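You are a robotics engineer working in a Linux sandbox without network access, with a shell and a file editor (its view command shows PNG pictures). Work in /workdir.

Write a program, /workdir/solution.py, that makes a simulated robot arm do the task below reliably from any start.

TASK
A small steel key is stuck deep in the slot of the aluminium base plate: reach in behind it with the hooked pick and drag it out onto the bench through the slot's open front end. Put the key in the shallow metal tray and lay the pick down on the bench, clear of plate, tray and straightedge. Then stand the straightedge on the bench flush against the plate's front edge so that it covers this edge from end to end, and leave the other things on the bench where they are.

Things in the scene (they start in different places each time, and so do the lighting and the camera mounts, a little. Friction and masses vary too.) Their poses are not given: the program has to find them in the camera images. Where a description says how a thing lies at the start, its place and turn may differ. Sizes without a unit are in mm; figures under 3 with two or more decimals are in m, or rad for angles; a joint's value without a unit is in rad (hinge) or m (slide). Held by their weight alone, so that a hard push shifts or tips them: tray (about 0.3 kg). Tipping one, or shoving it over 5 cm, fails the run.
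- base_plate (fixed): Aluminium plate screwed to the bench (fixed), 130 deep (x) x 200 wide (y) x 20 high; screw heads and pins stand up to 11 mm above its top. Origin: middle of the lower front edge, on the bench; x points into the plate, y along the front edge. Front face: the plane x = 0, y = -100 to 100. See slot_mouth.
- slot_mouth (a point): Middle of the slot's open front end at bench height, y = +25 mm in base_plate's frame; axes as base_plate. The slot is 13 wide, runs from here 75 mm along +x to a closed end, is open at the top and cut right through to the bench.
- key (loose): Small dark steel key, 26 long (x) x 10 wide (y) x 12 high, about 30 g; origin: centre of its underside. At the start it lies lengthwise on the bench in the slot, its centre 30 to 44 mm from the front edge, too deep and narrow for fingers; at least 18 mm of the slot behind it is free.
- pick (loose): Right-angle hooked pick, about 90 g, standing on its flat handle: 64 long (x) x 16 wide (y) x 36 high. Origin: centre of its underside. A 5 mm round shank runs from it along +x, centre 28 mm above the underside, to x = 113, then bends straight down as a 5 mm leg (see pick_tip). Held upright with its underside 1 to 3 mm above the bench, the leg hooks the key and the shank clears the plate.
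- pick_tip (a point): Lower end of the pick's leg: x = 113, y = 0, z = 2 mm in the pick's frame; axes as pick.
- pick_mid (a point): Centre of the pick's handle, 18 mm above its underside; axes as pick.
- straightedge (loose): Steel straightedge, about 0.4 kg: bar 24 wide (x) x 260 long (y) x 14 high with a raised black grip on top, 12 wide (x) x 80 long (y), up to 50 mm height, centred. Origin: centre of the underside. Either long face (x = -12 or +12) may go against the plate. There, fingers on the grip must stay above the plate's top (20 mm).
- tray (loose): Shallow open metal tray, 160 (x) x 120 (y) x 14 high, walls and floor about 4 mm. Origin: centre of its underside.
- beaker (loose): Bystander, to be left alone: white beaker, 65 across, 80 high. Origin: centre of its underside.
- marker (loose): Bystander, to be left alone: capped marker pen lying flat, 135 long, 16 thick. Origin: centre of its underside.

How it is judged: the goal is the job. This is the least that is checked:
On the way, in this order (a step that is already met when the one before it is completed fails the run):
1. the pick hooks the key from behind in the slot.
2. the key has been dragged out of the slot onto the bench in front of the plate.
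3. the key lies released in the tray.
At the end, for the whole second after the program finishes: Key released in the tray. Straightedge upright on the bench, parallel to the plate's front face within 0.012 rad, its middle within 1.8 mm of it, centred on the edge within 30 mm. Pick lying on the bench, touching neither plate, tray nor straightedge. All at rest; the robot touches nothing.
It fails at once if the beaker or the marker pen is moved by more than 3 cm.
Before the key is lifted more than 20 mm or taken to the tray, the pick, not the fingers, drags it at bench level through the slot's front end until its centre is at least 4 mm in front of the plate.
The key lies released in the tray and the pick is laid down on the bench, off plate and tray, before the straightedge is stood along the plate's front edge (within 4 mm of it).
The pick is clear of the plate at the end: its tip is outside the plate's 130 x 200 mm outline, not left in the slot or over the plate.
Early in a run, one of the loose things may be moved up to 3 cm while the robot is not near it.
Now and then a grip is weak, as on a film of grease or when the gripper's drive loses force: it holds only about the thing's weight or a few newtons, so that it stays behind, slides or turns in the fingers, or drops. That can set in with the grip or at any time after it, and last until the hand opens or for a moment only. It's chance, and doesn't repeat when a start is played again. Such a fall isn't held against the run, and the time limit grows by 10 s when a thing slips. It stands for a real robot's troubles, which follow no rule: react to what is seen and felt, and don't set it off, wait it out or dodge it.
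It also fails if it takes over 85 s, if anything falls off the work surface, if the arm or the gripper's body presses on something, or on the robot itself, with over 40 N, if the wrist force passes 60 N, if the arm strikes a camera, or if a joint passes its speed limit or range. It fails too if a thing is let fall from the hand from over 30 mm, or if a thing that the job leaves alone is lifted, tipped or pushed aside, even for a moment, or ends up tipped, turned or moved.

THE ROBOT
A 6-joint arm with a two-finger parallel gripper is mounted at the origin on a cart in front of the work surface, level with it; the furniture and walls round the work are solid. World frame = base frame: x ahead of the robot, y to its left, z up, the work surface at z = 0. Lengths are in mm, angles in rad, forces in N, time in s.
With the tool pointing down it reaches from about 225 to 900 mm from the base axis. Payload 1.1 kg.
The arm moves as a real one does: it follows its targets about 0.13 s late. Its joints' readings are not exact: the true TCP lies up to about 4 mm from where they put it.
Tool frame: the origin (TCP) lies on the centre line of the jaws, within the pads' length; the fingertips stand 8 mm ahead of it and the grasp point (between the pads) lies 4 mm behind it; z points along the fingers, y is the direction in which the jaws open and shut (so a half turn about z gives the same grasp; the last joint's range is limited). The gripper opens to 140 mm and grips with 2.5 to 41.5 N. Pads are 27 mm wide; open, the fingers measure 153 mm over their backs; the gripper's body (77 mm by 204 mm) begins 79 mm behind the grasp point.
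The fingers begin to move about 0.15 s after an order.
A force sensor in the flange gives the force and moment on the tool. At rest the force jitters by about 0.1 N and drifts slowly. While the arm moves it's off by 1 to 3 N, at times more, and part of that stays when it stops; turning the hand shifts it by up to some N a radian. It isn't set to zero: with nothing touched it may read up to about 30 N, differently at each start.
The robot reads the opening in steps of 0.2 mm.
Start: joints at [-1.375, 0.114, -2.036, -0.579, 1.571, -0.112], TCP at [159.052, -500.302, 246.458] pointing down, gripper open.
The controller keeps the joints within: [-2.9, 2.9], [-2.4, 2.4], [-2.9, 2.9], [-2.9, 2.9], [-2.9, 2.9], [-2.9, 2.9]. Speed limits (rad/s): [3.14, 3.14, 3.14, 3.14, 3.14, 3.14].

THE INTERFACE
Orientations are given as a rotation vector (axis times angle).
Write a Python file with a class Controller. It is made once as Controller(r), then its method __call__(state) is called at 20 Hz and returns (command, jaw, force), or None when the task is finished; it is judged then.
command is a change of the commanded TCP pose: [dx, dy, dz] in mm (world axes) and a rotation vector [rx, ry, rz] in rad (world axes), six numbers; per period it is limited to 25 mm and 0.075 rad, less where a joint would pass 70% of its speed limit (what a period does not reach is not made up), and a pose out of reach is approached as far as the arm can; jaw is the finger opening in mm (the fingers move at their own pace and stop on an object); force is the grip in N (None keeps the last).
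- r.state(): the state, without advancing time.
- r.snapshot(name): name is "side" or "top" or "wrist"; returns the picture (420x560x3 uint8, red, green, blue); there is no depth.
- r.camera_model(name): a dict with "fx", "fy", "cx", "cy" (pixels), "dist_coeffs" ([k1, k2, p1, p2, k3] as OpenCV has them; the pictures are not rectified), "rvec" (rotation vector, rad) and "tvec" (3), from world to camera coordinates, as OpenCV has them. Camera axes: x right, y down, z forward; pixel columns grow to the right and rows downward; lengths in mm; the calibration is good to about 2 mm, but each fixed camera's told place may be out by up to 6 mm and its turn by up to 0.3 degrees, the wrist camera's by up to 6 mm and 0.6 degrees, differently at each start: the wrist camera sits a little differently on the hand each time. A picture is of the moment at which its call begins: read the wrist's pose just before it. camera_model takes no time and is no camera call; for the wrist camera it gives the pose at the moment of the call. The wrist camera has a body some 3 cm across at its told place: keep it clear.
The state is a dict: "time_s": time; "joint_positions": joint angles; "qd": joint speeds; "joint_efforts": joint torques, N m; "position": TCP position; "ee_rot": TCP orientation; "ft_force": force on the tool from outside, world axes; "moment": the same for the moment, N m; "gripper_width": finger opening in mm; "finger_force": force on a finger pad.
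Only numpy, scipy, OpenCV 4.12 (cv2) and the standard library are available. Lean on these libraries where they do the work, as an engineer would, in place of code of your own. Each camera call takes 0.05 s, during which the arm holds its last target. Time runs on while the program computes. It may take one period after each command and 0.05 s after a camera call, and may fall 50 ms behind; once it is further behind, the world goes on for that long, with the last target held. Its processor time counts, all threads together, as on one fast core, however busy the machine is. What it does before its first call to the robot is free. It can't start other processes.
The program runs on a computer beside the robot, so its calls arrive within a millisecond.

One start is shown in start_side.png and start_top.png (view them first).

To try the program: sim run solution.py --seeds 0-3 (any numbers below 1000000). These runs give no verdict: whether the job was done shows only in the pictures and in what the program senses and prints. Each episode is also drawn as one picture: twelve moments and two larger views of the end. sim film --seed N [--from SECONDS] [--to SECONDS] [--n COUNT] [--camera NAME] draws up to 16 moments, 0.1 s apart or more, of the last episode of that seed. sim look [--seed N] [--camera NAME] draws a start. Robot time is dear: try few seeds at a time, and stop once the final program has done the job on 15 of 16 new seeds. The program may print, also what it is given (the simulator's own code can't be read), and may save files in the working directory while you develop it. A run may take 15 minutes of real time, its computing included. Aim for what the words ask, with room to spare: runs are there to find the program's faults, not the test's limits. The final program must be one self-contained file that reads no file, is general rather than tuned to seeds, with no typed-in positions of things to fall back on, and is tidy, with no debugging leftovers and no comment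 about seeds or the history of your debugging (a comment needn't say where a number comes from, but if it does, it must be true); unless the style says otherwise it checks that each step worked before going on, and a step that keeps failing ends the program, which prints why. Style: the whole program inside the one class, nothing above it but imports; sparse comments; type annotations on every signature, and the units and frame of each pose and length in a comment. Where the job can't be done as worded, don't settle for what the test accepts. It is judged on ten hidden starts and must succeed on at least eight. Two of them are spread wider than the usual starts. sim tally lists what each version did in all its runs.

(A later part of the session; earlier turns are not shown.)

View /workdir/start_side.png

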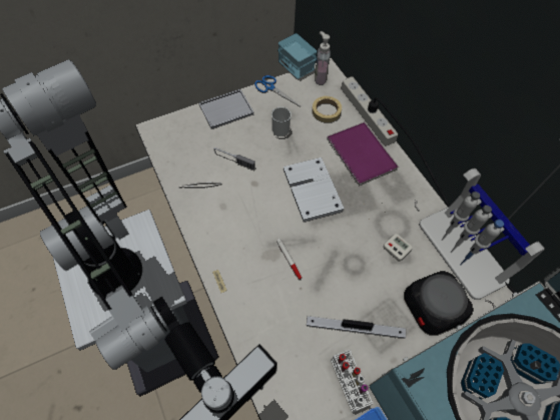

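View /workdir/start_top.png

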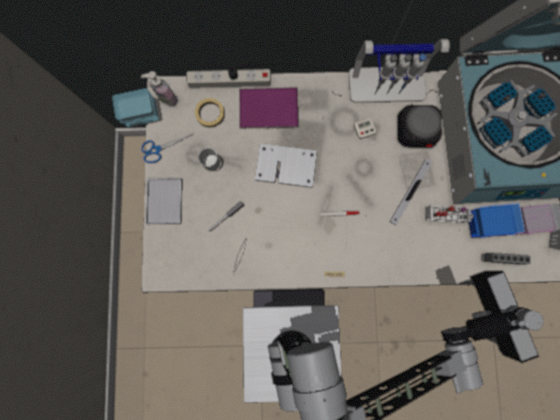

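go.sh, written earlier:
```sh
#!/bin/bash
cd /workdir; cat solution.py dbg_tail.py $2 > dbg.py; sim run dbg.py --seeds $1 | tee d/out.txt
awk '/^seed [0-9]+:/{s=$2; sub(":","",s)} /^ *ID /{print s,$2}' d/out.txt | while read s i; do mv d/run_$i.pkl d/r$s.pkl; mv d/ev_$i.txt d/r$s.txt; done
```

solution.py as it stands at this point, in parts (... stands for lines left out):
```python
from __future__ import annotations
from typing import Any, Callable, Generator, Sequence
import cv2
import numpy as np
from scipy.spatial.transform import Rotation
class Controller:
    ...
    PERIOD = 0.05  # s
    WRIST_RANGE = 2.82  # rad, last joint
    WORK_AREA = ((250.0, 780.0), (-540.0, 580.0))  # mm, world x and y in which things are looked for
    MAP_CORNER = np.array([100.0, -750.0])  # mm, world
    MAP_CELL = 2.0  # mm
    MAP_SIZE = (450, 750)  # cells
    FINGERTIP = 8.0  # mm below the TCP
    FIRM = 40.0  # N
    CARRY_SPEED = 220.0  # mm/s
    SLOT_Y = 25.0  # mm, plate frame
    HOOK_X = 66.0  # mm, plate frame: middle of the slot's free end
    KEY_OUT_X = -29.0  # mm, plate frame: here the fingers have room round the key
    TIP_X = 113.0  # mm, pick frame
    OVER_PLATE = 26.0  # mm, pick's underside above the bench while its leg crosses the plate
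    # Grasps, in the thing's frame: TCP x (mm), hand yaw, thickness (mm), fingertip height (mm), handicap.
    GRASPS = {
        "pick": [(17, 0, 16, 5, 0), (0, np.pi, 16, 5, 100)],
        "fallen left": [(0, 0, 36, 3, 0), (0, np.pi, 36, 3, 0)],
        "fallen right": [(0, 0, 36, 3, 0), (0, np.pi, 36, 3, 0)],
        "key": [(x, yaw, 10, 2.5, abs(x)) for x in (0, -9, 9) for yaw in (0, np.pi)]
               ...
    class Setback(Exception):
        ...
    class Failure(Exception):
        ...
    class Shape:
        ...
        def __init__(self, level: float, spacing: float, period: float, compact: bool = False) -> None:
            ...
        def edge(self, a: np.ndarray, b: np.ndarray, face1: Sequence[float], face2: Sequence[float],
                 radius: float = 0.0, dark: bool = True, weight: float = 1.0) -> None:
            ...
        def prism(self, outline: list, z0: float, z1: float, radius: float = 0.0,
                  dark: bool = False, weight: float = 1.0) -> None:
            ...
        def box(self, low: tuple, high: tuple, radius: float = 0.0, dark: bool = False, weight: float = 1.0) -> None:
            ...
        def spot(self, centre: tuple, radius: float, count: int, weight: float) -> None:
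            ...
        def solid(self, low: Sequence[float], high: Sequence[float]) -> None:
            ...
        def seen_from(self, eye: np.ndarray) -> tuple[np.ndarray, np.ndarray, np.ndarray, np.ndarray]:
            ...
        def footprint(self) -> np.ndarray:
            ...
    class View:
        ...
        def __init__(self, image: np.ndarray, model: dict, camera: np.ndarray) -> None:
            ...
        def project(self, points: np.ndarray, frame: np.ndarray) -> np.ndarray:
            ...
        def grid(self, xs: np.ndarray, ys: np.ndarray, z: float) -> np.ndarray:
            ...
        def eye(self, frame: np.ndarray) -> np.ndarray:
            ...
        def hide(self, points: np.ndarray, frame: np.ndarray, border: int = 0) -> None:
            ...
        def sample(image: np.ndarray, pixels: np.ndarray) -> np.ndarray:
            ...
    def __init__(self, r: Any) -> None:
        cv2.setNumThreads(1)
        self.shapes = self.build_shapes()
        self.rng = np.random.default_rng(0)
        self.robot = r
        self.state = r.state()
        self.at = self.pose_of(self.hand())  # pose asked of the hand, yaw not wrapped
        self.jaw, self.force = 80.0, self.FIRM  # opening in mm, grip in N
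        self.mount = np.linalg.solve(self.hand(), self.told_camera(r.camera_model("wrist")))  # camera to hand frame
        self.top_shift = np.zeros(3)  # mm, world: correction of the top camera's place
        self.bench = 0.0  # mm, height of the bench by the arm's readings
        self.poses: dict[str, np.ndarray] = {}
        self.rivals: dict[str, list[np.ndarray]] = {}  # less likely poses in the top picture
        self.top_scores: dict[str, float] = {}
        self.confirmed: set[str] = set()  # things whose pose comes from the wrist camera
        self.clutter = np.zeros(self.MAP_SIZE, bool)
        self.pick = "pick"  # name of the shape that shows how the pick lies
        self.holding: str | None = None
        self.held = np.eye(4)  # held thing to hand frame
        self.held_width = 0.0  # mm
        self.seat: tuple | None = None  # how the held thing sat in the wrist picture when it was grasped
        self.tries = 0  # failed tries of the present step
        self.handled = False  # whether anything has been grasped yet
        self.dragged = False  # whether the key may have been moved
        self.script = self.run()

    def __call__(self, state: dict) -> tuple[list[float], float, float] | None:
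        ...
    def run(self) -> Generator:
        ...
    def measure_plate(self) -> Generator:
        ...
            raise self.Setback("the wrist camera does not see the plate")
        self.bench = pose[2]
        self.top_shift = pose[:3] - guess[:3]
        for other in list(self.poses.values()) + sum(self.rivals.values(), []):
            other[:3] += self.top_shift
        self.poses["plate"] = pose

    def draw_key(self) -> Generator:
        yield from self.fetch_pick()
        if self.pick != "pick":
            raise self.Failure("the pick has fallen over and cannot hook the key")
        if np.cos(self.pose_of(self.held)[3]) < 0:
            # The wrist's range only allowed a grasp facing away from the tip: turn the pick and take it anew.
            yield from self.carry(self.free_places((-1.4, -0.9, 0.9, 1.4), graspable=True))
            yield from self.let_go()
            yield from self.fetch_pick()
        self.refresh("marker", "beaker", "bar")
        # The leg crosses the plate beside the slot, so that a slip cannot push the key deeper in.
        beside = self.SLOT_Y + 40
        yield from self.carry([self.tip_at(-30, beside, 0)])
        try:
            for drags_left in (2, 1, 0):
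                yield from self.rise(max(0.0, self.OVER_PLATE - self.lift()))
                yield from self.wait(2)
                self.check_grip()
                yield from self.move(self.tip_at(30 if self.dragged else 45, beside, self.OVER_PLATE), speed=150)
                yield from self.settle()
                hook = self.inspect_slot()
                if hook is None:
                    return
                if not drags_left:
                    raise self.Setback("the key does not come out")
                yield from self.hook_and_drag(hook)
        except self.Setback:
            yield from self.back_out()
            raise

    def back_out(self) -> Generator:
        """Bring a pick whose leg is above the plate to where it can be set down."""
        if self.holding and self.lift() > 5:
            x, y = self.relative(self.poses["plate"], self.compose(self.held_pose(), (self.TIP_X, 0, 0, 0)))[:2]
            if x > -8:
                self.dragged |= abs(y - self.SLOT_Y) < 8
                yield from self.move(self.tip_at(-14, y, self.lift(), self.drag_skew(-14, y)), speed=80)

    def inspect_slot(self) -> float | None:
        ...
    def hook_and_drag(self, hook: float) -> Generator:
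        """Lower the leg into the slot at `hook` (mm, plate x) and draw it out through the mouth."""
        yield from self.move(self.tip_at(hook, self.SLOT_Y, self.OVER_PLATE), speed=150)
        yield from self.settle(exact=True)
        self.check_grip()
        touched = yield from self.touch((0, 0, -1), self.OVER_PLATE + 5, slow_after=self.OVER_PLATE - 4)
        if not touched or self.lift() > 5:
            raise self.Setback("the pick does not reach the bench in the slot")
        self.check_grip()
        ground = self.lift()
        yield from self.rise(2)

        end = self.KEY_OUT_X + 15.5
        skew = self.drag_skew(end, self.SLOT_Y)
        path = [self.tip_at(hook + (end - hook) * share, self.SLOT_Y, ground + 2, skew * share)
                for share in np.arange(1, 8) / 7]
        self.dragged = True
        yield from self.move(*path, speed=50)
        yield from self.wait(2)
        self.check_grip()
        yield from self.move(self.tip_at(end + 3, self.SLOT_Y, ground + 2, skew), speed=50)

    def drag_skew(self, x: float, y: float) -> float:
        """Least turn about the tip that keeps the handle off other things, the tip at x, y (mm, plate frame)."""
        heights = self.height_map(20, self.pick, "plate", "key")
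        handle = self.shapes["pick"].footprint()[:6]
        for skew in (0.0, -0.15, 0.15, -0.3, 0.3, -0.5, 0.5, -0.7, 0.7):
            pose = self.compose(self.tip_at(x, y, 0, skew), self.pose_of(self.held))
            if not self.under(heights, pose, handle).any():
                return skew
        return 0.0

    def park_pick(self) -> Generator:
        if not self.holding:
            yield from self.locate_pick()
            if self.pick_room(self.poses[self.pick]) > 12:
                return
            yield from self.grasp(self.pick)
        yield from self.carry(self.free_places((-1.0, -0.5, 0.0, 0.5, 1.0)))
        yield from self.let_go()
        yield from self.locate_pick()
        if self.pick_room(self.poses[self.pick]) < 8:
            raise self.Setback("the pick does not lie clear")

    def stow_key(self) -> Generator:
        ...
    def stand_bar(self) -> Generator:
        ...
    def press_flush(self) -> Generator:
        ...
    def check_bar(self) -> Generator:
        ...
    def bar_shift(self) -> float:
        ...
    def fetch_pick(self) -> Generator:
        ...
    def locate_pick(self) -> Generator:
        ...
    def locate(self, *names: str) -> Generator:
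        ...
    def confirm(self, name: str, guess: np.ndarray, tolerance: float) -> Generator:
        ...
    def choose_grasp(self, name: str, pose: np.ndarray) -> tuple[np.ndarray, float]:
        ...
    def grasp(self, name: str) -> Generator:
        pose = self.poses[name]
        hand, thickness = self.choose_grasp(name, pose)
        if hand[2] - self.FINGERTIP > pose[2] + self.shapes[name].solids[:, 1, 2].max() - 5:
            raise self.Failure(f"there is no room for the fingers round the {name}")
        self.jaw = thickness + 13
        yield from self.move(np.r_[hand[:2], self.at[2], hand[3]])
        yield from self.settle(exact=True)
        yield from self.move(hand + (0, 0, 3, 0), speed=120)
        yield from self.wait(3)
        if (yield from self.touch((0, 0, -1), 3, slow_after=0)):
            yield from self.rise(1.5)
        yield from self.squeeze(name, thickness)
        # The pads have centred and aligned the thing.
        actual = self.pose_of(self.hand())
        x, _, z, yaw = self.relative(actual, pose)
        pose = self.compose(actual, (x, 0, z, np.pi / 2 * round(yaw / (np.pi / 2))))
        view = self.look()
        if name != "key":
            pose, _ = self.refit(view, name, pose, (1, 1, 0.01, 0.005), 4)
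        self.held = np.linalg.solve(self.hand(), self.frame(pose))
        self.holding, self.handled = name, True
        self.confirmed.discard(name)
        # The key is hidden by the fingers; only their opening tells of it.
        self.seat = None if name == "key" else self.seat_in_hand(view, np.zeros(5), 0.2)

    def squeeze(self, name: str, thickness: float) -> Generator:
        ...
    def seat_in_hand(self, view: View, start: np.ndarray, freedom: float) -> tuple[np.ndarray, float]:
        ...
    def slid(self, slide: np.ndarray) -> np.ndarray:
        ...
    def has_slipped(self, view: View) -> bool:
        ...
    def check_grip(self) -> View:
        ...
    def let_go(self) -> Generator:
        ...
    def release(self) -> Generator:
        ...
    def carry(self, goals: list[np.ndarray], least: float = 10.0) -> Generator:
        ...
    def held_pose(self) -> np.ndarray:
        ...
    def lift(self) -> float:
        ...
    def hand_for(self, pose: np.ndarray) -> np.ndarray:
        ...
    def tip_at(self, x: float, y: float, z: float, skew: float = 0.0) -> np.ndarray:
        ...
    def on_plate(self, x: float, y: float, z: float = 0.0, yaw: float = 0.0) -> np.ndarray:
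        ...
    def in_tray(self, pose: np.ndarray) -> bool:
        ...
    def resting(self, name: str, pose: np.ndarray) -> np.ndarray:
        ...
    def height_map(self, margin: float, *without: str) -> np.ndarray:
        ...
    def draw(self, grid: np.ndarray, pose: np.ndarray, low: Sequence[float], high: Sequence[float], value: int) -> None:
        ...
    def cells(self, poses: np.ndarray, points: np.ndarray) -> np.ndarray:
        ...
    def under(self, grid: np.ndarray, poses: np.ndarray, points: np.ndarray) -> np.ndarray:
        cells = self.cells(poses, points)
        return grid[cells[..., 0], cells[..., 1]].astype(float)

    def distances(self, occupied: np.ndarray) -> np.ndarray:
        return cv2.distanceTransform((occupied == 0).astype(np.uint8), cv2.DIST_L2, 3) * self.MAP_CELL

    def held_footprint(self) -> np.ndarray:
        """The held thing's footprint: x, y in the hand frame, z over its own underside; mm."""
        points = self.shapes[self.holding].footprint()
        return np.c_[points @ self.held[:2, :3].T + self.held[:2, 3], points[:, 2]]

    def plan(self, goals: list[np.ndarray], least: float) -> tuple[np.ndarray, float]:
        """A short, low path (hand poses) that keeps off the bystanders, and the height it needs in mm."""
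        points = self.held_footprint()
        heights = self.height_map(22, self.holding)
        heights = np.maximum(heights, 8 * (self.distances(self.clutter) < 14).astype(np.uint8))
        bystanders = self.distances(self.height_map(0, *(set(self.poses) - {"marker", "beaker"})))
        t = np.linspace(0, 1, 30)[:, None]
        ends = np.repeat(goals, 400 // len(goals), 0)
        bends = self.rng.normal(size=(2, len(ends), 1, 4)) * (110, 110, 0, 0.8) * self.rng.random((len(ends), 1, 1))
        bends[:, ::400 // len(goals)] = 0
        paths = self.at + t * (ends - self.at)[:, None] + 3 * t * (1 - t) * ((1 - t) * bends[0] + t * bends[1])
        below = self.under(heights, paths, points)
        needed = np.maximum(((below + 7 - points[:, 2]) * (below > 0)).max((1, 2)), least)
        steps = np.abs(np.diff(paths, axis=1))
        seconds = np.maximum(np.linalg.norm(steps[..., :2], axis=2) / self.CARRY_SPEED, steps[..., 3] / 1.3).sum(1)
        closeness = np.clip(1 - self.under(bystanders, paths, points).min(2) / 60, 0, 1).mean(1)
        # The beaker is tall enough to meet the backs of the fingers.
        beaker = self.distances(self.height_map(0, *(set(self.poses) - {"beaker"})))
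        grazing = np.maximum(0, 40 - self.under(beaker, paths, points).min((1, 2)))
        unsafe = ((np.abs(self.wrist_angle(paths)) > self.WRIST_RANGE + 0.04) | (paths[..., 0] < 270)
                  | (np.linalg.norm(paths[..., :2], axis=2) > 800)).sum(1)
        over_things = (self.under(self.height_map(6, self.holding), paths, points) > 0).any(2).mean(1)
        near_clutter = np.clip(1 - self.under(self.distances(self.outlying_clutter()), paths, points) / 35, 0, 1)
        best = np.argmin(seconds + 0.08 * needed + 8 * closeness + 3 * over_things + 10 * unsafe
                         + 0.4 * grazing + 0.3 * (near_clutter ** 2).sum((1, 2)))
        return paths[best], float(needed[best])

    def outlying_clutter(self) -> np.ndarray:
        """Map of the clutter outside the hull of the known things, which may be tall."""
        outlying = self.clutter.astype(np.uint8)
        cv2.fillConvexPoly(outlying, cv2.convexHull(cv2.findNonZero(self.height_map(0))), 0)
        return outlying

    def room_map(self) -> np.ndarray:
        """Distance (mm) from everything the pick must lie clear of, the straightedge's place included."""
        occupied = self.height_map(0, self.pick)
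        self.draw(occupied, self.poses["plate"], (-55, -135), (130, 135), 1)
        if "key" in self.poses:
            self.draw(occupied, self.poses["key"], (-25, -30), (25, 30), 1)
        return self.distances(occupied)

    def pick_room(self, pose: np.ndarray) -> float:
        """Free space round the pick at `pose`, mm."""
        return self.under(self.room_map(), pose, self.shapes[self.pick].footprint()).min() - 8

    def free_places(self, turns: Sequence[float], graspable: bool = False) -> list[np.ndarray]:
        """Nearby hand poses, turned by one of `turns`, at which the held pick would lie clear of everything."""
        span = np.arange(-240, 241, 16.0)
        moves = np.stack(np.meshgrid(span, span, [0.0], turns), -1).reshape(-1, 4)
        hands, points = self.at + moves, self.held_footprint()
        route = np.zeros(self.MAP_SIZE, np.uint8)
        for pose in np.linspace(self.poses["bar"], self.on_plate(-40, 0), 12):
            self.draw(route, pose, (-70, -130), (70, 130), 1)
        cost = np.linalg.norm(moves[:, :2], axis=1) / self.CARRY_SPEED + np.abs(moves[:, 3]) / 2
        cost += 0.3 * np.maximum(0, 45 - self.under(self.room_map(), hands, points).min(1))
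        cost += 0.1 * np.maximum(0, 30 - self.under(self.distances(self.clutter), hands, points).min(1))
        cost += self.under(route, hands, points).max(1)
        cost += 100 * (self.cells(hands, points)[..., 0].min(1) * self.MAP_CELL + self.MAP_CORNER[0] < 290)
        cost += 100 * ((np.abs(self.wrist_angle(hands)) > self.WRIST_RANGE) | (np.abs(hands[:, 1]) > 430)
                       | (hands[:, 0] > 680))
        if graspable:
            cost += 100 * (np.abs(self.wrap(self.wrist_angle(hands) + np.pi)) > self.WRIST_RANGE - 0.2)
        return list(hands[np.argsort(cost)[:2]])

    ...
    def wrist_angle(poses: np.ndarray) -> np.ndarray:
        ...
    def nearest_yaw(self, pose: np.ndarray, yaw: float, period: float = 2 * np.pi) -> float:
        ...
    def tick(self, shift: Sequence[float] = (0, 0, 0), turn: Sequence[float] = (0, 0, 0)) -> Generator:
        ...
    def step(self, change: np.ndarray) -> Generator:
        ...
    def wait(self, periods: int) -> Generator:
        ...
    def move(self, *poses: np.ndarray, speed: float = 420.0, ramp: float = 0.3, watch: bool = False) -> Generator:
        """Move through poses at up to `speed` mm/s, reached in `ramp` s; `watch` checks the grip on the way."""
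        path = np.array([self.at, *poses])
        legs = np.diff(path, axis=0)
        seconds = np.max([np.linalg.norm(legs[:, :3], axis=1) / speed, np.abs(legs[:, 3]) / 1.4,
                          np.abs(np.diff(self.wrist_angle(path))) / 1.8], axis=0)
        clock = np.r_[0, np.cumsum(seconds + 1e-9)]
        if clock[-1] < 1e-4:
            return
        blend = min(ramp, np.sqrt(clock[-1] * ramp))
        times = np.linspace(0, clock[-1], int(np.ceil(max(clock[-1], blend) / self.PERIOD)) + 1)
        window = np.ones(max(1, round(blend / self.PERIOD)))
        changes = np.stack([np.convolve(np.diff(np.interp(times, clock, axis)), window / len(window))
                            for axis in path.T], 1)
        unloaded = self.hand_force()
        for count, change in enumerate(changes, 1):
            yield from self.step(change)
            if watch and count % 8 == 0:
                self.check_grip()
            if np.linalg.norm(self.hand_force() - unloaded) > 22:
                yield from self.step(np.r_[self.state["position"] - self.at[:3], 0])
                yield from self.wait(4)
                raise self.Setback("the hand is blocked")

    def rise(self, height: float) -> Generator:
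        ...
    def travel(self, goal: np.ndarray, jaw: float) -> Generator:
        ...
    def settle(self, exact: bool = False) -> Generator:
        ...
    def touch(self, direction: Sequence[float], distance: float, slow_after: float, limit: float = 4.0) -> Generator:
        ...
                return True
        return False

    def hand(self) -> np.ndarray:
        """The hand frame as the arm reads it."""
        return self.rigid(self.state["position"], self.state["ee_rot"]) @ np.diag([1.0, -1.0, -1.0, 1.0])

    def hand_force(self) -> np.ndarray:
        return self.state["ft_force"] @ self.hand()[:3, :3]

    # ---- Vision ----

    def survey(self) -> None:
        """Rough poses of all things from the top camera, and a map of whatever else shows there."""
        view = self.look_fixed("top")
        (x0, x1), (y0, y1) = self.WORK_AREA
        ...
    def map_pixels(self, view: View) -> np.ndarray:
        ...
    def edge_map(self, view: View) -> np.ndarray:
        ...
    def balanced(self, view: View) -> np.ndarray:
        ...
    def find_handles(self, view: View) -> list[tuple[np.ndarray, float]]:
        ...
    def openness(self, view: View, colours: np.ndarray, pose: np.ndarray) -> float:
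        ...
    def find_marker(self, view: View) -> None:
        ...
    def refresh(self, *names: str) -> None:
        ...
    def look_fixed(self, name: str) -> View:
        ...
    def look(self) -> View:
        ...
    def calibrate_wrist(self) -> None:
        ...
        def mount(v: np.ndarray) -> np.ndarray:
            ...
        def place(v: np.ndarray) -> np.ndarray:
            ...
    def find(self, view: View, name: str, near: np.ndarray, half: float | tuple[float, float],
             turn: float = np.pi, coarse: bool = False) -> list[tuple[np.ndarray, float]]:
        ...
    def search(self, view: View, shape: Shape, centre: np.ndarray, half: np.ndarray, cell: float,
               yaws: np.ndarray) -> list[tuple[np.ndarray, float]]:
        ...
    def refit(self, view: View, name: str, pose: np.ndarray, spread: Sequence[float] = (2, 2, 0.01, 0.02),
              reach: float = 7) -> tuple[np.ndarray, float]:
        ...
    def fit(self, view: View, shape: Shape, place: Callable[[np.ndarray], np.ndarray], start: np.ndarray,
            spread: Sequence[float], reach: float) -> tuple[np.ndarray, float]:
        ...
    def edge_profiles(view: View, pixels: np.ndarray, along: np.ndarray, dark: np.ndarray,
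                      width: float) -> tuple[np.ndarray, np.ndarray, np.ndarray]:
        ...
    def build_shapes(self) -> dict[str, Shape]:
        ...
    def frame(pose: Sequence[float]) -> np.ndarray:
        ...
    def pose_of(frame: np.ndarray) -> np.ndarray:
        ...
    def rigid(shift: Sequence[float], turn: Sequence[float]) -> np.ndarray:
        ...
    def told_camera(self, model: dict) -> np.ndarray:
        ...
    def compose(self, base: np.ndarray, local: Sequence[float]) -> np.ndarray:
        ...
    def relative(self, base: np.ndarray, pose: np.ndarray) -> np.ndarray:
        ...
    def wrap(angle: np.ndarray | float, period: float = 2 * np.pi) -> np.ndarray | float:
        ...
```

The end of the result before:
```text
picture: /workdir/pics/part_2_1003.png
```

```bash
cd /workdir && python3 - <<'E'
import pickle,numpy as np
from solution import Controller as C
c=C.__new__(C); c.shapes=c.build_shapes()
P=pickle.load(open('d/poses.pkl','rb'))
lane=np.array([(x,y) for x in np.linspace(-160,-15,20) for y in (25,)],float)
lane2=np.array([(x,y) for x in np.linspace(-175,-15,20) for y in (25,45,65)],float)
for n in ('bar','marker','tray','beaker'):
  for L in (lane,lane2):
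    d=[]
    for p in P:
        c.poses=p
        d.append(c.under(c.distances(c.height_map(0,*(set(p)-{n}))),p['plate'],L).min() if n in p else 999)
    d=np.array(d); i=np.argsort(d)[:12]; print(n,[(int(k),round(d[k])) for k in i])
for n in P[0]:
    Q=np.array([p[n] for p in P]); print(n,Q.min(0).round(1),Q.max(0).round(1))
E
```

```bash
cd /workdir && python3 - <<'E'
import cv2,numpy as np
cv2.imwrite('m.png',np.vstack([cv2.imread(f'pics/film_24_{s}.png')[675:] for s in (1000,1001,1002)]))
E
```

View /workdir/m.png

```text
bar [(73, 4), (86, 46), (5, 50), (60, 50), (81, 61), (23, 83), (33, 84), (80, 84), (17, 93), (14, 109), (44, 128), (38, 130)]
bar [(73, 3), (60, 40), (86, 46), (5, 50), (81, 61), (80, 73), (23, 78), (33, 85), (17, 89), (14, 106), (44, 128), (38, 130)]
marker [(56, 0), (0, 16), (80, 26), (43, 31), (48, 45), (85, 52), (64, 53), (32, 53), (69, 53), (84, 65), (44, 69), (37, 71)]
marker [(56, 0), (0, 2), (80, 11), (43, 30), (64, 38), (48, 40), (84, 51), (85, 52), (32, 53), (69, 53), (37, 57), (73, 59)]
tray [(15, 155), (13, 157), (70, 168), (20, 181), (90, 201), (62, 220), (82, 225), (21, 229), (19, 231), (8, 233), (76, 235), (45, 241)]
tray [(15, 114), (13, 117), (70, 130), (20, 144), (90, 162), (62, 180), (82, 187), (19, 191), (21, 191), (8, 195), (76, 196), (45, 203)]
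beaker [(8, 123), (45, 128), (68, 138), (7, 150), (13, 155), (82, 156), (58, 156), (41, 159), (20, 162), (15, 162), (74, 163), (61, 163)]
beaker [(8, 87), (45, 91), (68, 102), (58, 118), (13, 119), (7, 122), (82, 122), (41, 122), (20, 124), (19, 124), (15, 128), (74, 129)]
marker [ 272.8 -415.7   -0.    -2.5] [494.7 -95.7   0.    2. ]
plate [ 5.232e+02 -1.803e+02 -0.000e+00 -2.000e-01] [ 6.383e+02  1.575e+02 -0.000e+00  2.000e-01]
bar [ 342.  -421.2   -0.    -1.6] [ 606.5 -167.7    0.     1.5]
tray [ 3.870e+02  3.097e+02 -0.000e+00 -2.000e-01] [5.752e+02 4.554e+02 0.000e+00 1.000e-01]
beaker [618.9  96.4  -0.   -0. ] [723.1 337.7   0.    0. ]
pick [351.5  93.3  -0.   -3. ] [599.1 380.9   0.    3.1]
```

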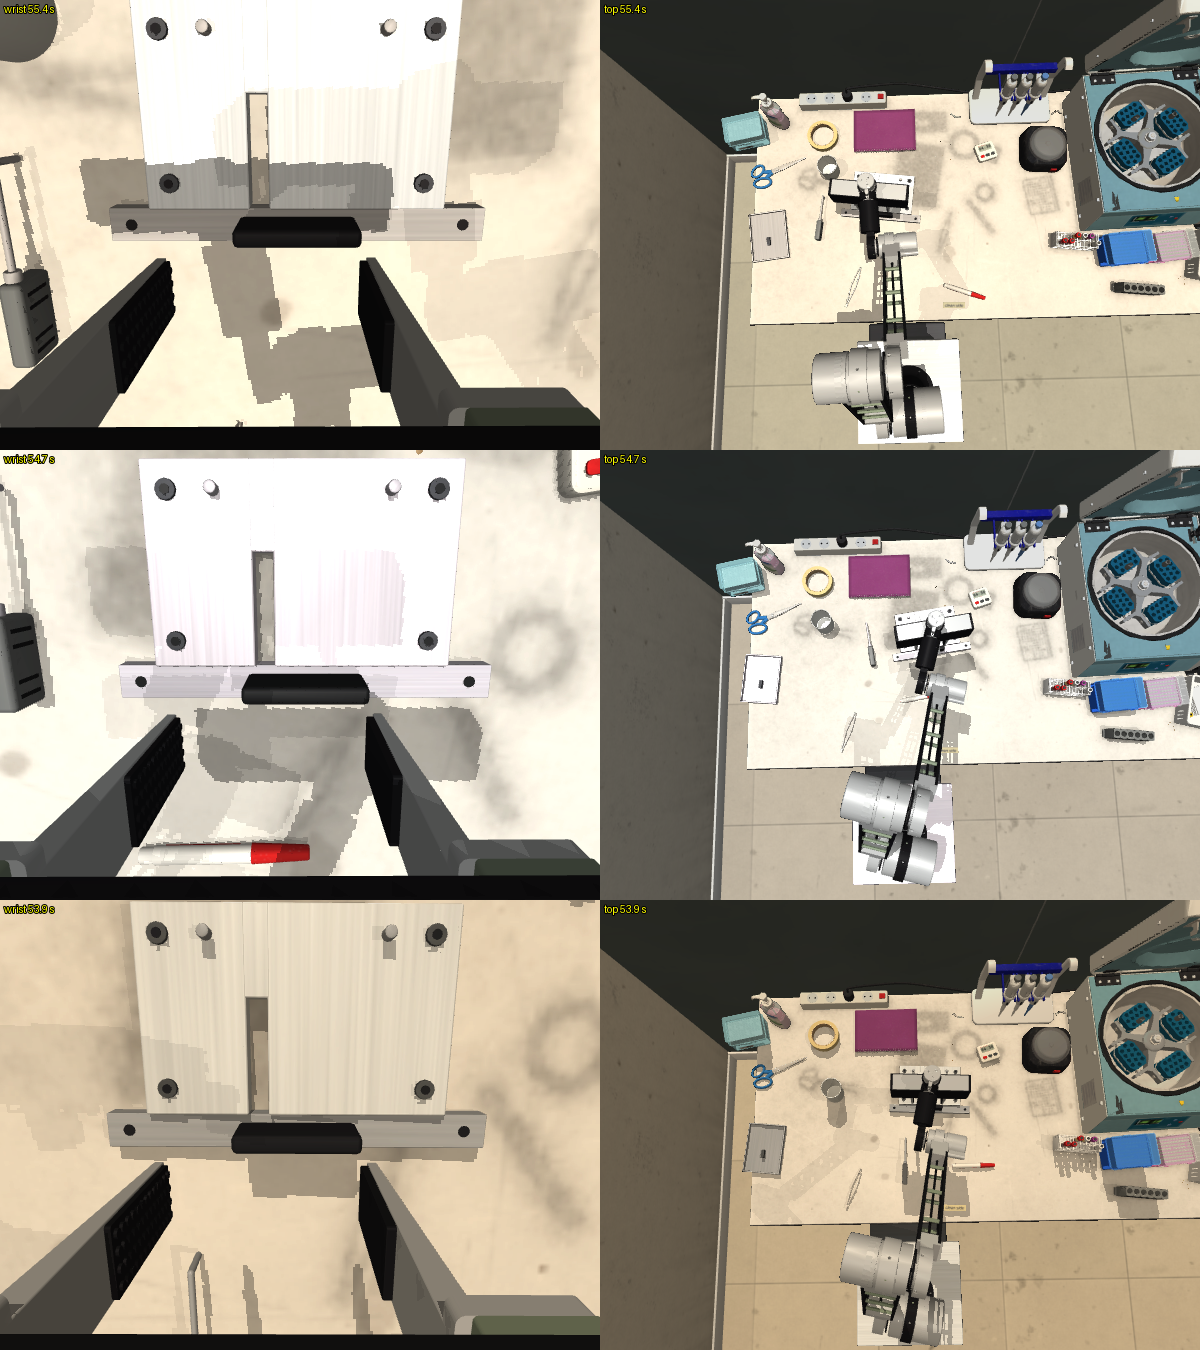

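```bash
cd /workdir && python3 - <<'E'
s=open('solution.py').read()
def rep(a,b):
    global s
    assert s.count(a)==1,a
    s=s.replace(a,b)
rep('''    OVER_PLATE = 26.0''','''    LANE = ((-175.0, 25.0), (-15.0, 65.0))  # mm, plate frame: corners of the ground the pick's handle passes over
    OVER_PLATE = 26.0''')
rep('''    def draw_key(self) -> Generator:
        yield from self.fetch_pick()
''','''    def clear_lane(self) -> Generator:
        """Move the straightedge aside if it lies where the pick's handle has to go."""
        lane = np.stack(np.meshgrid(*np.linspace(*self.LANE, 20).T), -1).reshape(-1, 2)

        def room() -> float:
            return self.under(self.distances_from("bar"), self.poses["plate"], lane).min()

        if room() < (55 if self.tries else 20):
            yield from self.locate("bar")
            if room() < 20:
                yield from self.grasp("bar")
                yield from self.carry(self.free_places((-0.5, 0.0, 0.5)))
                yield from self.let_go()

    def draw_key(self) -> Generator:
        yield from self.clear_lane()
        yield from self.fetch_pick()
''')
rep('''                yield from self.move(self.tip_at(-14, y, self.lift(), self.drag_skew(-14, y)), speed=80)
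''','''                yield from self.move(self.tip_at(-14, y, self.lift(), self.drag_line(x, -14, y)[-1, 1]), speed=80)
''')
rep('''        yield from self.move(self.tip_at(hook, self.SLOT_Y, self.OVER_PLATE), speed=150)
''','''        line = self.drag_line(hook, self.KEY_OUT_X + 15.5, self.SLOT_Y)
        yield from self.move(self.tip_at(hook, self.SLOT_Y, self.OVER_PLATE, line[0, 1]), speed=150)
''')
a=s.index("        end = self.KEY_OUT_X + 15.5\n"); b=s.index("    def park_pick")
s=s[:a]+'''        self.dragged = True
        yield from self.move(*[self.tip_at(x, self.SLOT_Y, ground + 2, skew) for x, skew in line[1:]], speed=50)
        yield from self.wait(2)
        self.check_grip()
        yield from self.move(self.tip_at(line[-1, 0] + 3, self.SLOT_Y, ground + 2, line[-1, 1]), speed=50)

    def drag_line(self, start: float, end: float, y: float) -> np.ndarray:
        """Rows of the tip's x (mm, plate frame) and the least turn about it that keeps the handle off other things."""
        room = self.distances(self.height_map(0, self.pick, "plate", "key"))
        handle = self.shapes["pick"].footprint()[:6] - (self.TIP_X, 0, 0)

        def cost(line: np.ndarray) -> float:
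            poses = np.array([self.on_plate(x, y, 0, skew) for x, skew in line])
            return max(0, 21 - self.under(room, poses, handle).min()) + np.abs(line[[0, -1], 1]) @ (4, 2)

        return min((np.linspace((start, first), (end, last), 8)
                    for first in np.linspace(-0.3, 0.3, 5) for last in np.linspace(-0.9, 0.9, 13)), key=cost)

'''+s[b:]
rep('''        self.handled = False  # whether anything has been grasped yet''','''        self.handled = False  # whether the pick has been grasped yet''')
rep('''        self.holding, self.handled = name, True
''','''        self.holding = name
        self.handled |= name == "pick"
''')
rep('''    def held_footprint(''','''    def distances_from(self, *names: str) -> np.ndarray:
        return self.distances(self.height_map(0, *(set(self.poses) - set(names))))

    def held_footprint(''')
rep('''self.distances(self.height_map(0, *(set(self.poses) - {"marker", "beaker"})))''','''self.distances_from("marker", "beaker")''')
rep('''        beaker = self.distances(self.height_map(0, *(set(self.poses) - {"beaker"})))
        grazing = np.maximum(0, 40 - self.under(beaker, paths, points).min((1, 2)))
''','''        grazing = np.maximum(0, 40 - self.under(self.distances_from("beaker"), paths, points).min((1, 2)))
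''')
rep('''    def room_map(self) -> np.ndarray:
        """Distance (mm) from everything the pick must lie clear of, the straightedge's place included."""
        occupied = self.height_map(0, self.pick)
        self.draw(occupied, self.poses["plate"], (-55, -135), (130, 135), 1)
''','''    def room_map(self, name: str) -> np.ndarray:
        """Distance (mm) from everything a thing set aside must lie clear of, ground needed later included."""
        occupied = self.height_map(0, name)
        self.draw(occupied, self.poses["plate"], (-55, -135), (130, 135), 1)
        if name == "bar":
            self.draw(occupied, self.poses["plate"], *self.LANE, 1)
''')
rep('''self.under(self.room_map(), pose,''','''self.under(self.room_map(self.pick), pose,''')
rep('''self.under(self.room_map(), hands,''','''self.under(self.room_map(self.holding), hands,''')
rep('''at which the held pick would lie''','''at which the held thing would lie''')
rep('''        route = np.zeros(self.MAP_SIZE, np.uint8)
        for pose in np.linspace(self.poses["bar"], self.on_plate(-40, 0), 12):
            self.draw(route, pose, (-70, -130), (70, 130), 1)
''','''        route = np.zeros(self.MAP_SIZE, np.uint8)  # the straightedge's way to the plate
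        if self.holding != "bar":
            for pose in np.linspace(self.poses["bar"], self.on_plate(-40, 0), 12):
                self.draw(route, pose, (-70, -130), (70, 130), 1)
''')
open('solution.py','w').write(s)
E
awk 'length>120{print FNR": "length}' solution.py; sim tally | tail -2; ./go.sh 1003,56; grep -n "plan\|touch" d/r1003.txt d/r56.txt
```

```text
version 14, solution.py: 4 runs, on seeds 1000-1003; peak wrist force 15 N, highest fall 0 mm, largest shift of a thing to be left alone 0 mm
The program as it stands hasn't run.
seed 1003: ran (62.6 s, 3.3 s of it while the program computed)
  peaks (forces smoothed over 0.04 s; joint_speed as a share of its limit): {'wrist_N': 12.11, 'joint_speed': 0.58}
  printed:
    Straightedge: gap 0.58 mm, skew 0.0004 rad, off centre 0.6 mm
    Done at 61.1 s
    ID 1786027
seed 56: ran (53.98 s, 3.38 s of it while the program computed)
  peaks (forces smoothed over 0.04 s; joint_speed as a share of its limit): {'wrist_N': 12.86, 'joint_speed': 0.5}
  printed:
    Straightedge: gap 0.59 mm, skew 0.0006 rad, off centre -1.3 mm
    Done at 52.5 s
    ID 1810515
seed 56 drawn, picture: /workdir/pics/film_26_56.png
seed 1003 drawn, picture: /workdir/pics/film_26_1003.png
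2 run
d/r1003.txt:35:  8.3 touch None False moved 2.876 lift  z 32.327
d/r1003.txt:39:  8.9 plan bar [439.247, -190.156, 32.902, 1.251] [422.695, -231.536, 32.902, 1.251] [407.247, -270.156, 32.902, 1.251] 10.0
d/r1003.txt:43: 11.7 touch bar True moved 9.356 lift 0.644 z 32.325
d/r1003.txt:48: 18.5 touch None False moved 2.941 lift  z 11.589
d/r1003.txt:57: 19.1 plan pick [462.344, 301.15, 11.902, -2.008] [442.49, 146.712, 11.719, -1.121] [414.774, -41.669, 11.549, 0.067] 11.97
d/r1003.txt:69: 27.0 touch pick True moved 25.504 lift 0.456 z 11.583
d/r1003.txt:76: 30.8 plan pick [474.844, -37.837, 37.549, 0.067] [523.171, 46.182, 37.549, 0.342] [570.844, 90.163, 37.549, 0.067] 23.97
d/r1003.txt:81: 34.9 touch pick True moved 25.929 lift 0.071 z 11.54
d/r1003.txt:86: 39.0 touch None False moved 2.627 lift  z 9.192
d/r1003.txt:90: 39.6 plan key [515.085, -71.434, 9.402, -0.135] [482.443, 152.519, 3.971, -0.348] [503.637, 435.056, -1.098, -0.116] 26.467
d/r1003.txt:92: 45.5 touch key True moved 22.421 lift 4.055 z 13.159
d/r1003.txt:101: 51.6 touch None False moved 2.914 lift  z 32.804
d/r1003.txt:105: 52.2 plan bar [407.295, -268.757, 32.902, 1.259] [458.276, -180.718, 32.85, 1.454] [505.858, -98.548, 32.802, 1.636] 14.8
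d/r1003.txt:112: 56.6 touch bar True moved 11.695 lift 0.295 z 32.787
d/r1003.txt:113: 57.5 touch bar True moved 3.58 lift 1.095 z 33.366
d/r56.txt:35:  8.7 touch None False moved 2.953 lift  z 11.709
d/r56.txt:44:  9.2 plan pick [451.323, 196.598, 12.103, 0.597] [428.894, 97.932, 11.896, 0.527] [413.428, -107.039, 11.702, 0.09] 18.8
d/r56.txt:55: 16.9 touch pick True moved 25.773 lift 0.199 z 11.676
d/r56.txt:62: 20.8 plan pick [473.31, -101.826, 37.702, 0.091] [454.955, 1.37, 37.702, 0.222] [457.31, 26.174, 37.702, 0.091] 23.97
d/r56.txt:67: 24.8 touch pick True moved 26.196 lift -0.214 z 11.657
d/r56.txt:72: 28.9 touch None False moved 2.633 lift  z 9.095
d/r56.txt:76: 29.4 plan key [515.395, -131.256, 9.603, -0.315] [491.836, 101.112, 4.172, 0.224] [396.565, 340.198, -0.897, 0.073] 36.467
d/r56.txt:78: 35.7 touch key True moved 20.612 lift 4.376 z 13.019
d/r56.txt:89: 42.6 touch None False moved 2.896 lift  z 32.712
d/r56.txt:93: 43.1 plan bar [454.727, -366.099, 33.103, -0.405] [519.635, -302.478, 32.893, -1.244] [505.692, -164.154, 32.697, -1.474] 14.8
d/r56.txt:101: 48.0 touch bar True moved 11.494 lift 0.446 z 32.753
d/r56.txt:102: 49.0 touch bar True moved 3.205 lift 1.246 z 33.336
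```

```bash
cd /workdir && sim tally | tail -2; sim film --seed 56 --from 15.5 --to 21 --n 6 --camera wrist; python3 - <<'E'
import cv2,numpy as np
cv2.imwrite('m.png',np.vstack([cv2.imread(f'pics/film_26_{s}.png')[675:] for s in (1003,56)]))
E
```

View /workdir/m.png

```text
version 15, dbg.py: 2 runs, on seeds 56,1003; peak wrist force 13 N, highest fall 0 mm, largest shift of a thing to be left alone 0 mm
The program as it stands hasn't run.
picture: /workdir/pics/part_3_56.png
```

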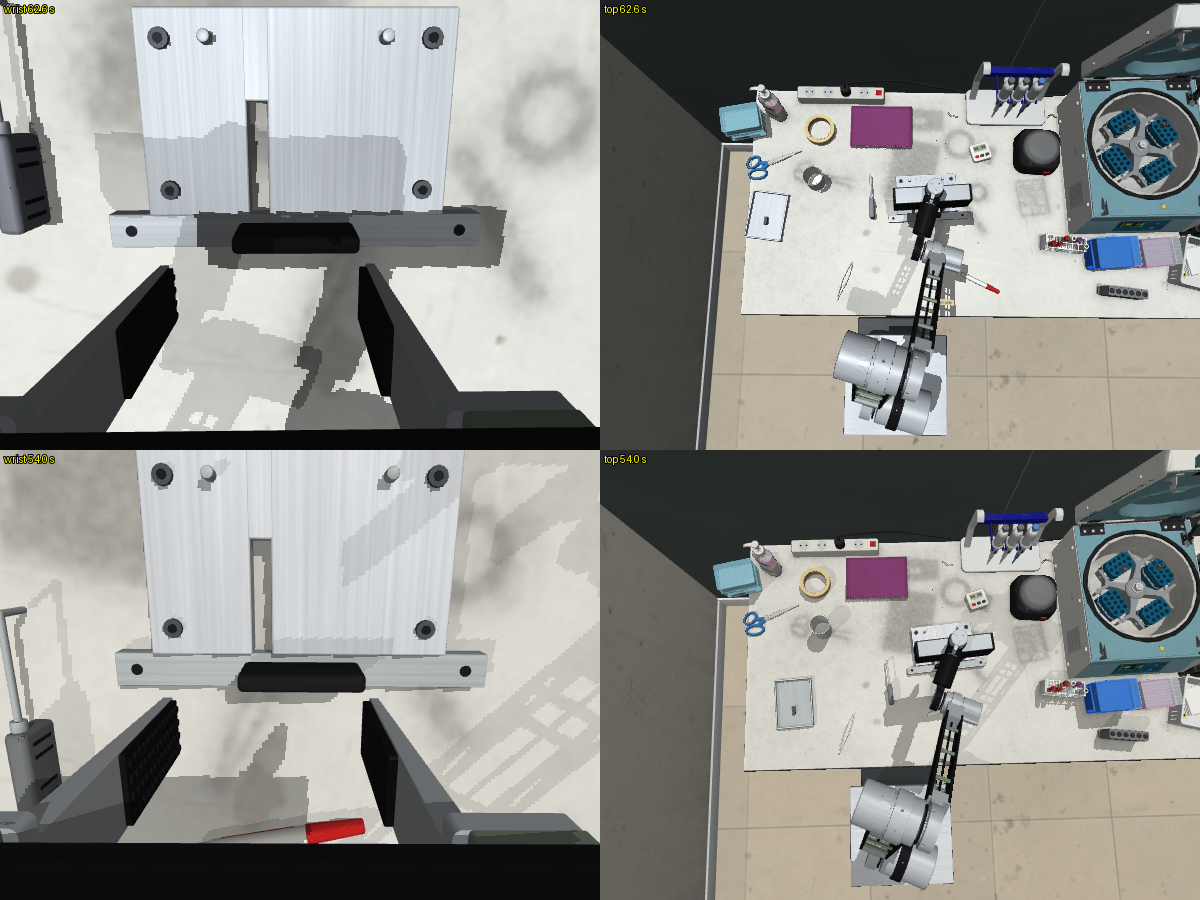

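```bash
cd /workdir && cat > ends.py <<'E'
import cv2,numpy as np,glob,sys,os
ims=[]
for s in sys.argv[1:]:
    im=cv2.imread(max(glob.glob(f'pics/film_*_{s}.png'),key=os.path.getmtime))[675:].copy(); cv2.putText(im,s,(610,50),0,1,(0,255,255),2); ims.append(im)
cv2.imwrite('m.png',np.vstack(ims))
E
sim run solution.py --seeds 1004-1007; python3 ends.py 1004 1005 1006 1007
```

View /workdir/m.png

```text
seed 1004: ran (54.43 s, 3.12 s of it while the program computed)
  peaks (forces smoothed over 0.04 s; joint_speed as a share of its limit): {'wrist_N': 10.61, 'joint_speed': 0.44}
  printed:
    Straightedge: gap 0.65 mm, skew -0.0003 rad, off centre -1.3 mm
    Done at 53.0 s
seed 1005: ran (63.71 s, 3.46 s of it while the program computed)
  peaks (forces smoothed over 0.04 s; joint_speed as a share of its limit): {'wrist_N': 17.05, 'joint_speed': 0.44}
  printed:
    6.8 s, draw_key: the hand is blocked
    11.1 s: only 3.9 N on the pick
    15.3 s, draw_key: the hand is blocked
    Straightedge: gap 1.07 mm, skew -0.0001 rad, off centre -0.0 mm
    Done at 62.3 s
seed 1006: ran (54.34 s, 3.19 s of it while the program computed)
  peaks (forces smoothed over 0.04 s; joint_speed as a share of its limit): {'wrist_N': 13.55, 'joint_speed': 0.56}
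  printed:
    Straightedge: gap 0.62 mm, skew -0.0010 rad, off centre -1.9 mm
    Done at 52.9 s
seed 1007: ran (53.43 s, 3.23 s of it while the program computed)
  peaks (forces smoothed over 0.04 s; joint_speed as a share of its limit): {'wrist_N': 11.15, 'joint_speed': 0.44}
  printed:
    Straightedge: gap 0.95 mm, skew 0.0006 rad, off centre 0.3 mm
    Done at 52.0 s
seed 1004 drawn, picture: /workdir/pics/film_30_1004.png
seed 1005 drawn, picture: /workdir/pics/film_30_1005.png
seed 1006 drawn, picture: /workdir/pics/film_30_1006.png
seed 1007 drawn, picture: /workdir/pics/film_30_1007.png
4 run
```

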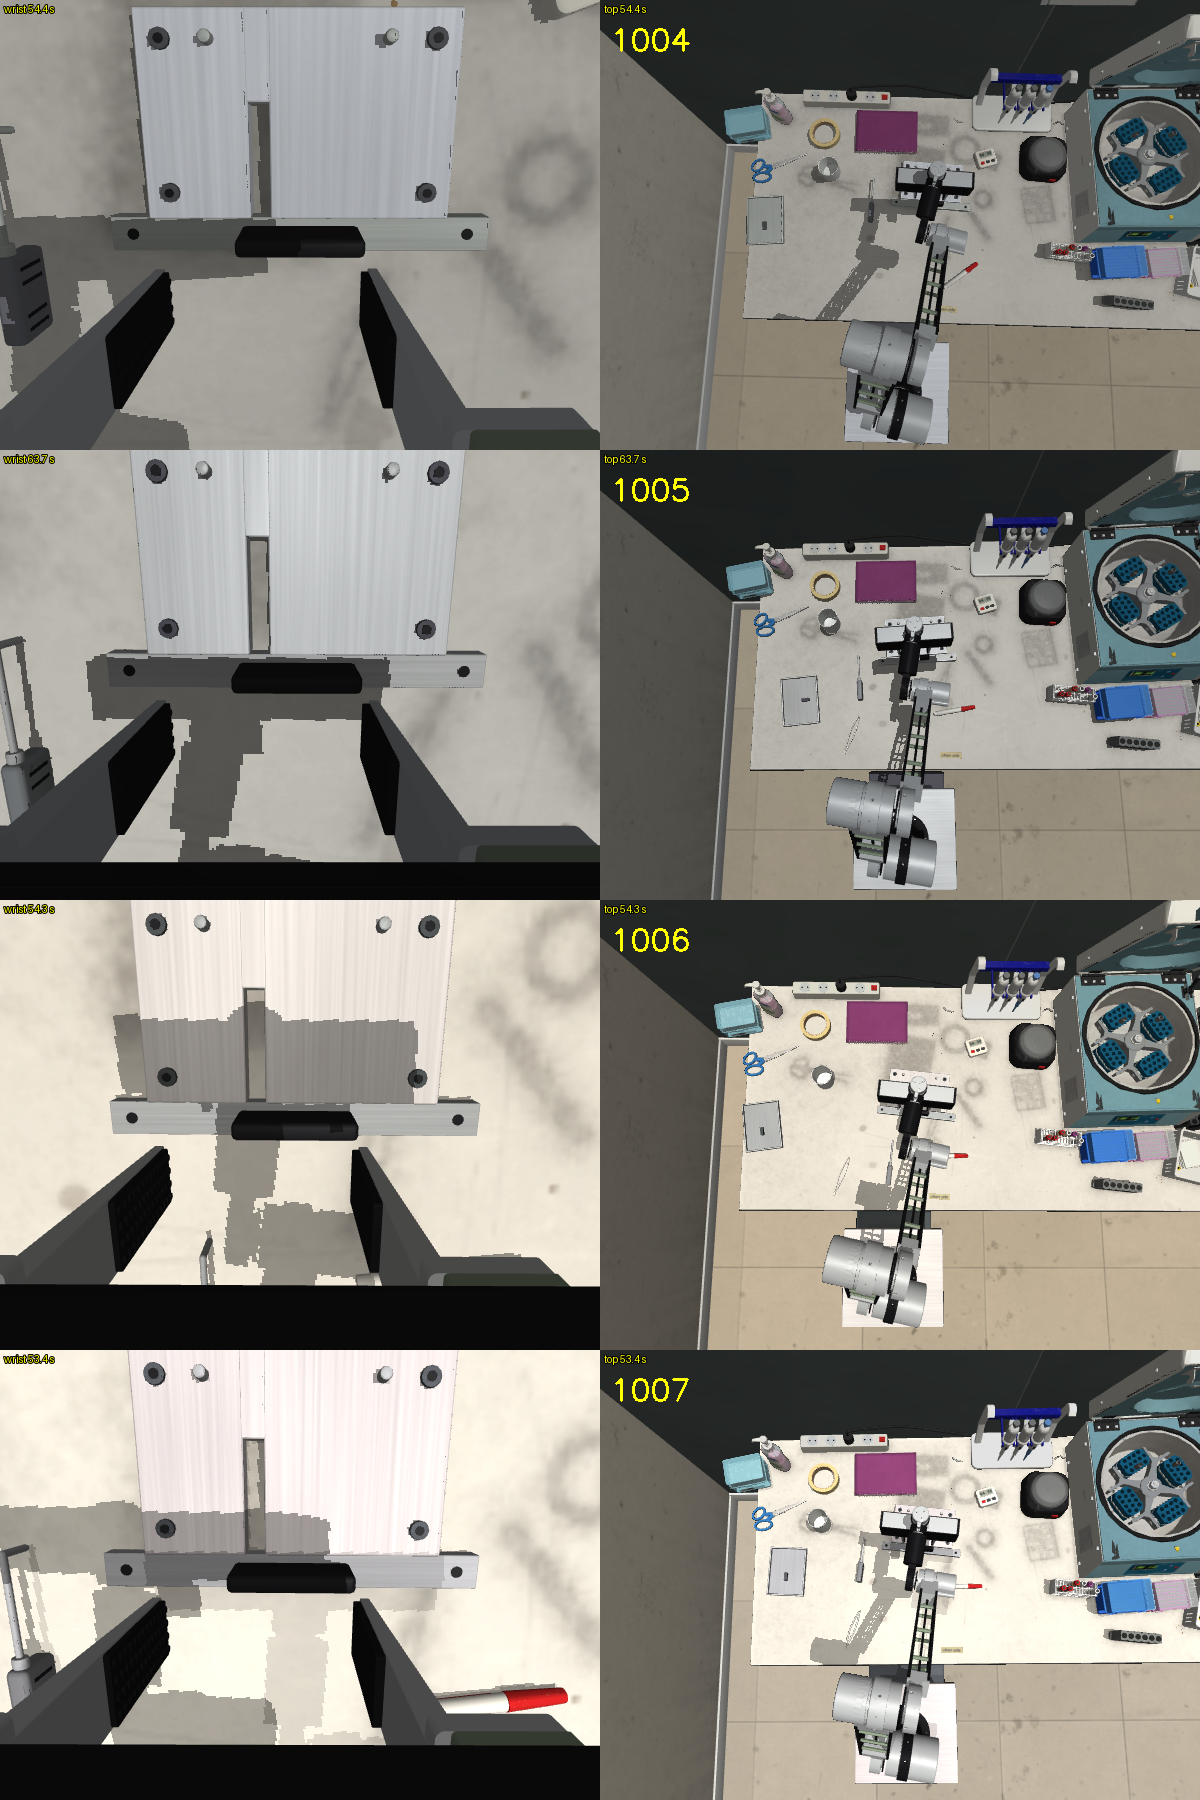

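```bash
cd /workdir && sim film --seed 1005 --from 4.5 --to 15.6 --n 12 --camera side; python3 - <<'E'
import pickle,numpy as np
from scipy.spatial.transform import Rotation as R
np.set_printoptions(precision=1,suppress=True)
for sd in (88,1003,93,6,49):
    sh,log,ev=pickle.load(open(f'/workdir/d/r{sd}.pkl','rb'))
    F=np.array([l[0]['ft_force'] for l in log]); H=np.array([R.from_rotvec(l[0]['ee_rot']).inv().apply(l[0]['ft_force']) for l in log]); Y=np.array([l[1][3] for l in log])
    print(sd,[(round(Y[i],1),F[i],H[i]) for i in (Y.argmin(),np.abs(Y).argmin(),Y.argmax())])
    for k in (6,10): print('  win',k,np.linalg.norm(H[k:]-H[:-k],axis=1).max())
E
```

```text
picture: /workdir/pics/part_4_1005.png
88 [(np.float64(-2.4), array([ 2.4, -1. ,  7.2]), array([-0.9, -2.5, -7.2])), (np.float64(0.0), array([2.4, 5.2, 7.5]), array([ 2.6, -5.1, -7.5])), (np.float64(0.3), array([1.3, 4.3, 5.8]), array([ 2.3, -3.8, -5.8]))]
  win 6 13.375099243936726
  win 10 14.007221394047946
1003 [(np.float64(-2.0), array([0.2, 8.1, 7.2]), array([-7.6,  2.8, -7.2])), (np.float64(0.0), array([ 1.2, 10.6,  7.3]), array([  1.7, -10.6,  -7.3])), (np.float64(1.6), array([-7.4,  7. ,  7.1]), array([ 7.5, -6.9, -7.1]))]
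  win 6 16.260547265453226
  win 10 16.427582027703952
93 [(np.float64(-1.3), array([ 6.4, -1.4, -6.1]), array([ 3.2, -5.7,  6.1])), (np.float64(-0.0), array([10. , -1.2, -6.4]), array([10. ,  1.1,  6.3])), (np.float64(1.8), array([11.9,  4.6, -5.8]), array([ 2. , 12.6,  5.8]))]
  win 6 14.833510664331802
  win 10 14.943853676608855
6 [(np.float64(-1.3), array([-2.9,  7.8,  0.9]), array([-8.4,  0.4, -0.8])), (np.float64(-0.0), array([-8.8,  7.4,  0.6]), array([-8.7, -7.4, -0.6])), (np.float64(2.7), array([-3.6, -1.8,  0.4]), array([ 2.2, -3.4, -0.4]))]
  win 6 15.055051191485974
  win 10 15.38278986832649
49 [(np.float64(-1.7), array([ 1.5, -2.3,  0.4]), array([ 2.3, -1.6, -0.4])), (np.float64(-0.0), array([ 4.2, -3.5,  0. ]), array([ 4.5,  3.1, -0. ])), (np.float64(1.5), array([ 5.1, -1.3,  0. ]), array([-0.6,  5.2, -0. ]))]
  win 6 22.02097073517021
  win 10 21.567082381030293
```

View /workdir/pics/part_4_1005.png

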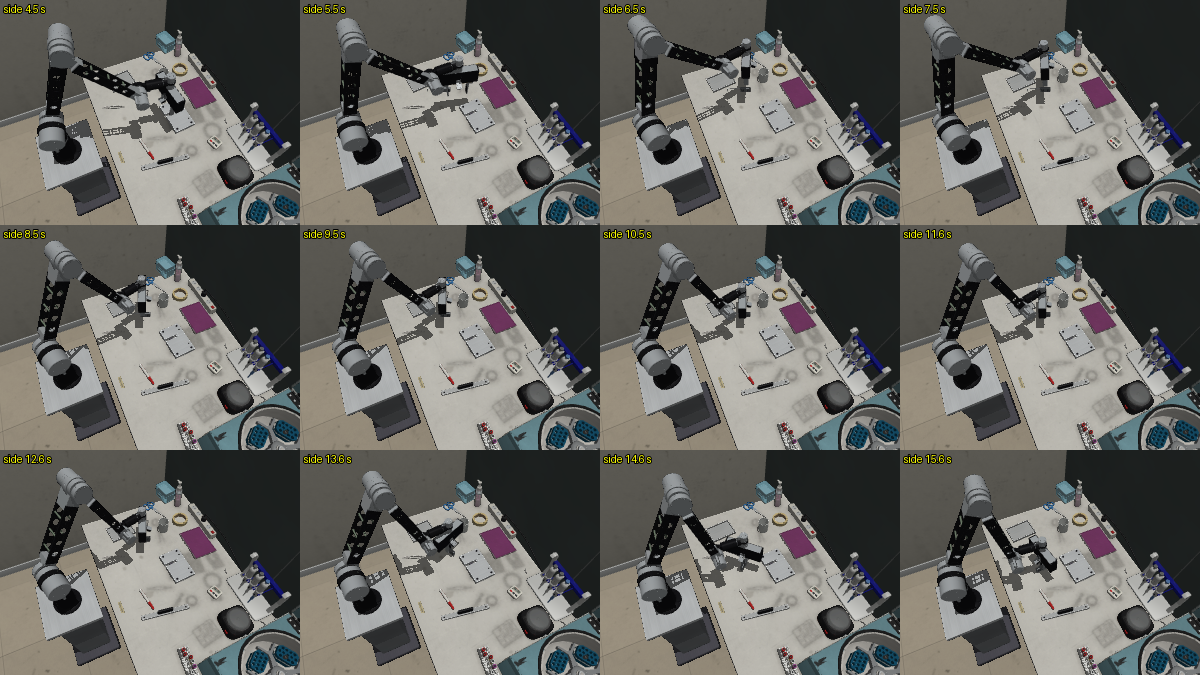

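```bash
cd /workdir && python3 - <<'E'
s=open('solution.py').read()
def rep(a,b):
    global s
    assert s.count(a)==1,a
    s=s.replace(a,b)
rep('''        unloaded = self.hand_force()
''','''        unloaded = np.array(self.state["ft_force"])
''')
rep('''            if np.linalg.norm(self.hand_force() - unloaded) > 22:
''','''            unloaded += 0.08 * (self.state["ft_force"] - unloaded)  # the sensor's offset shifts as the hand turns
            if np.linalg.norm(self.state["ft_force"] - unloaded) > 20:
''')
rep('''    def hand_force(self) -> np.ndarray:
        return self.state["ft_force"] @ self.hand()[:3, :3]

''','')
open('solution.py','w').write(s)
import pickle,numpy as np
for sd in (88,1003,93,6,49,56,68,9,0,12,77):
    sh,log,ev=pickle.load(open(f'/workdir/d/r{sd}.pkl','rb'))
    F=np.array([l[0]['ft_force'] for l in log]); u=F[0].copy(); m=[]
    for f in F: u+=.08*(f-u); m.append(np.linalg.norm(f-u))
    print(sd,round(max(m),1),round(log[int(np.argmax(m))][0]['time_s'],1))
E
awk 'length>120{print FNR": "length}' solution.py
```

```text
88 12.3 18.0
1003 13.5 11.6
93 13.3 25.1
6 13.9 18.5
49 18.6 21.5
56 14.3 24.6
68 14.0 23.3
9 14.8 70.5
0 12.7 22.3
12 12.9 18.7
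77 12.6 48.3
```

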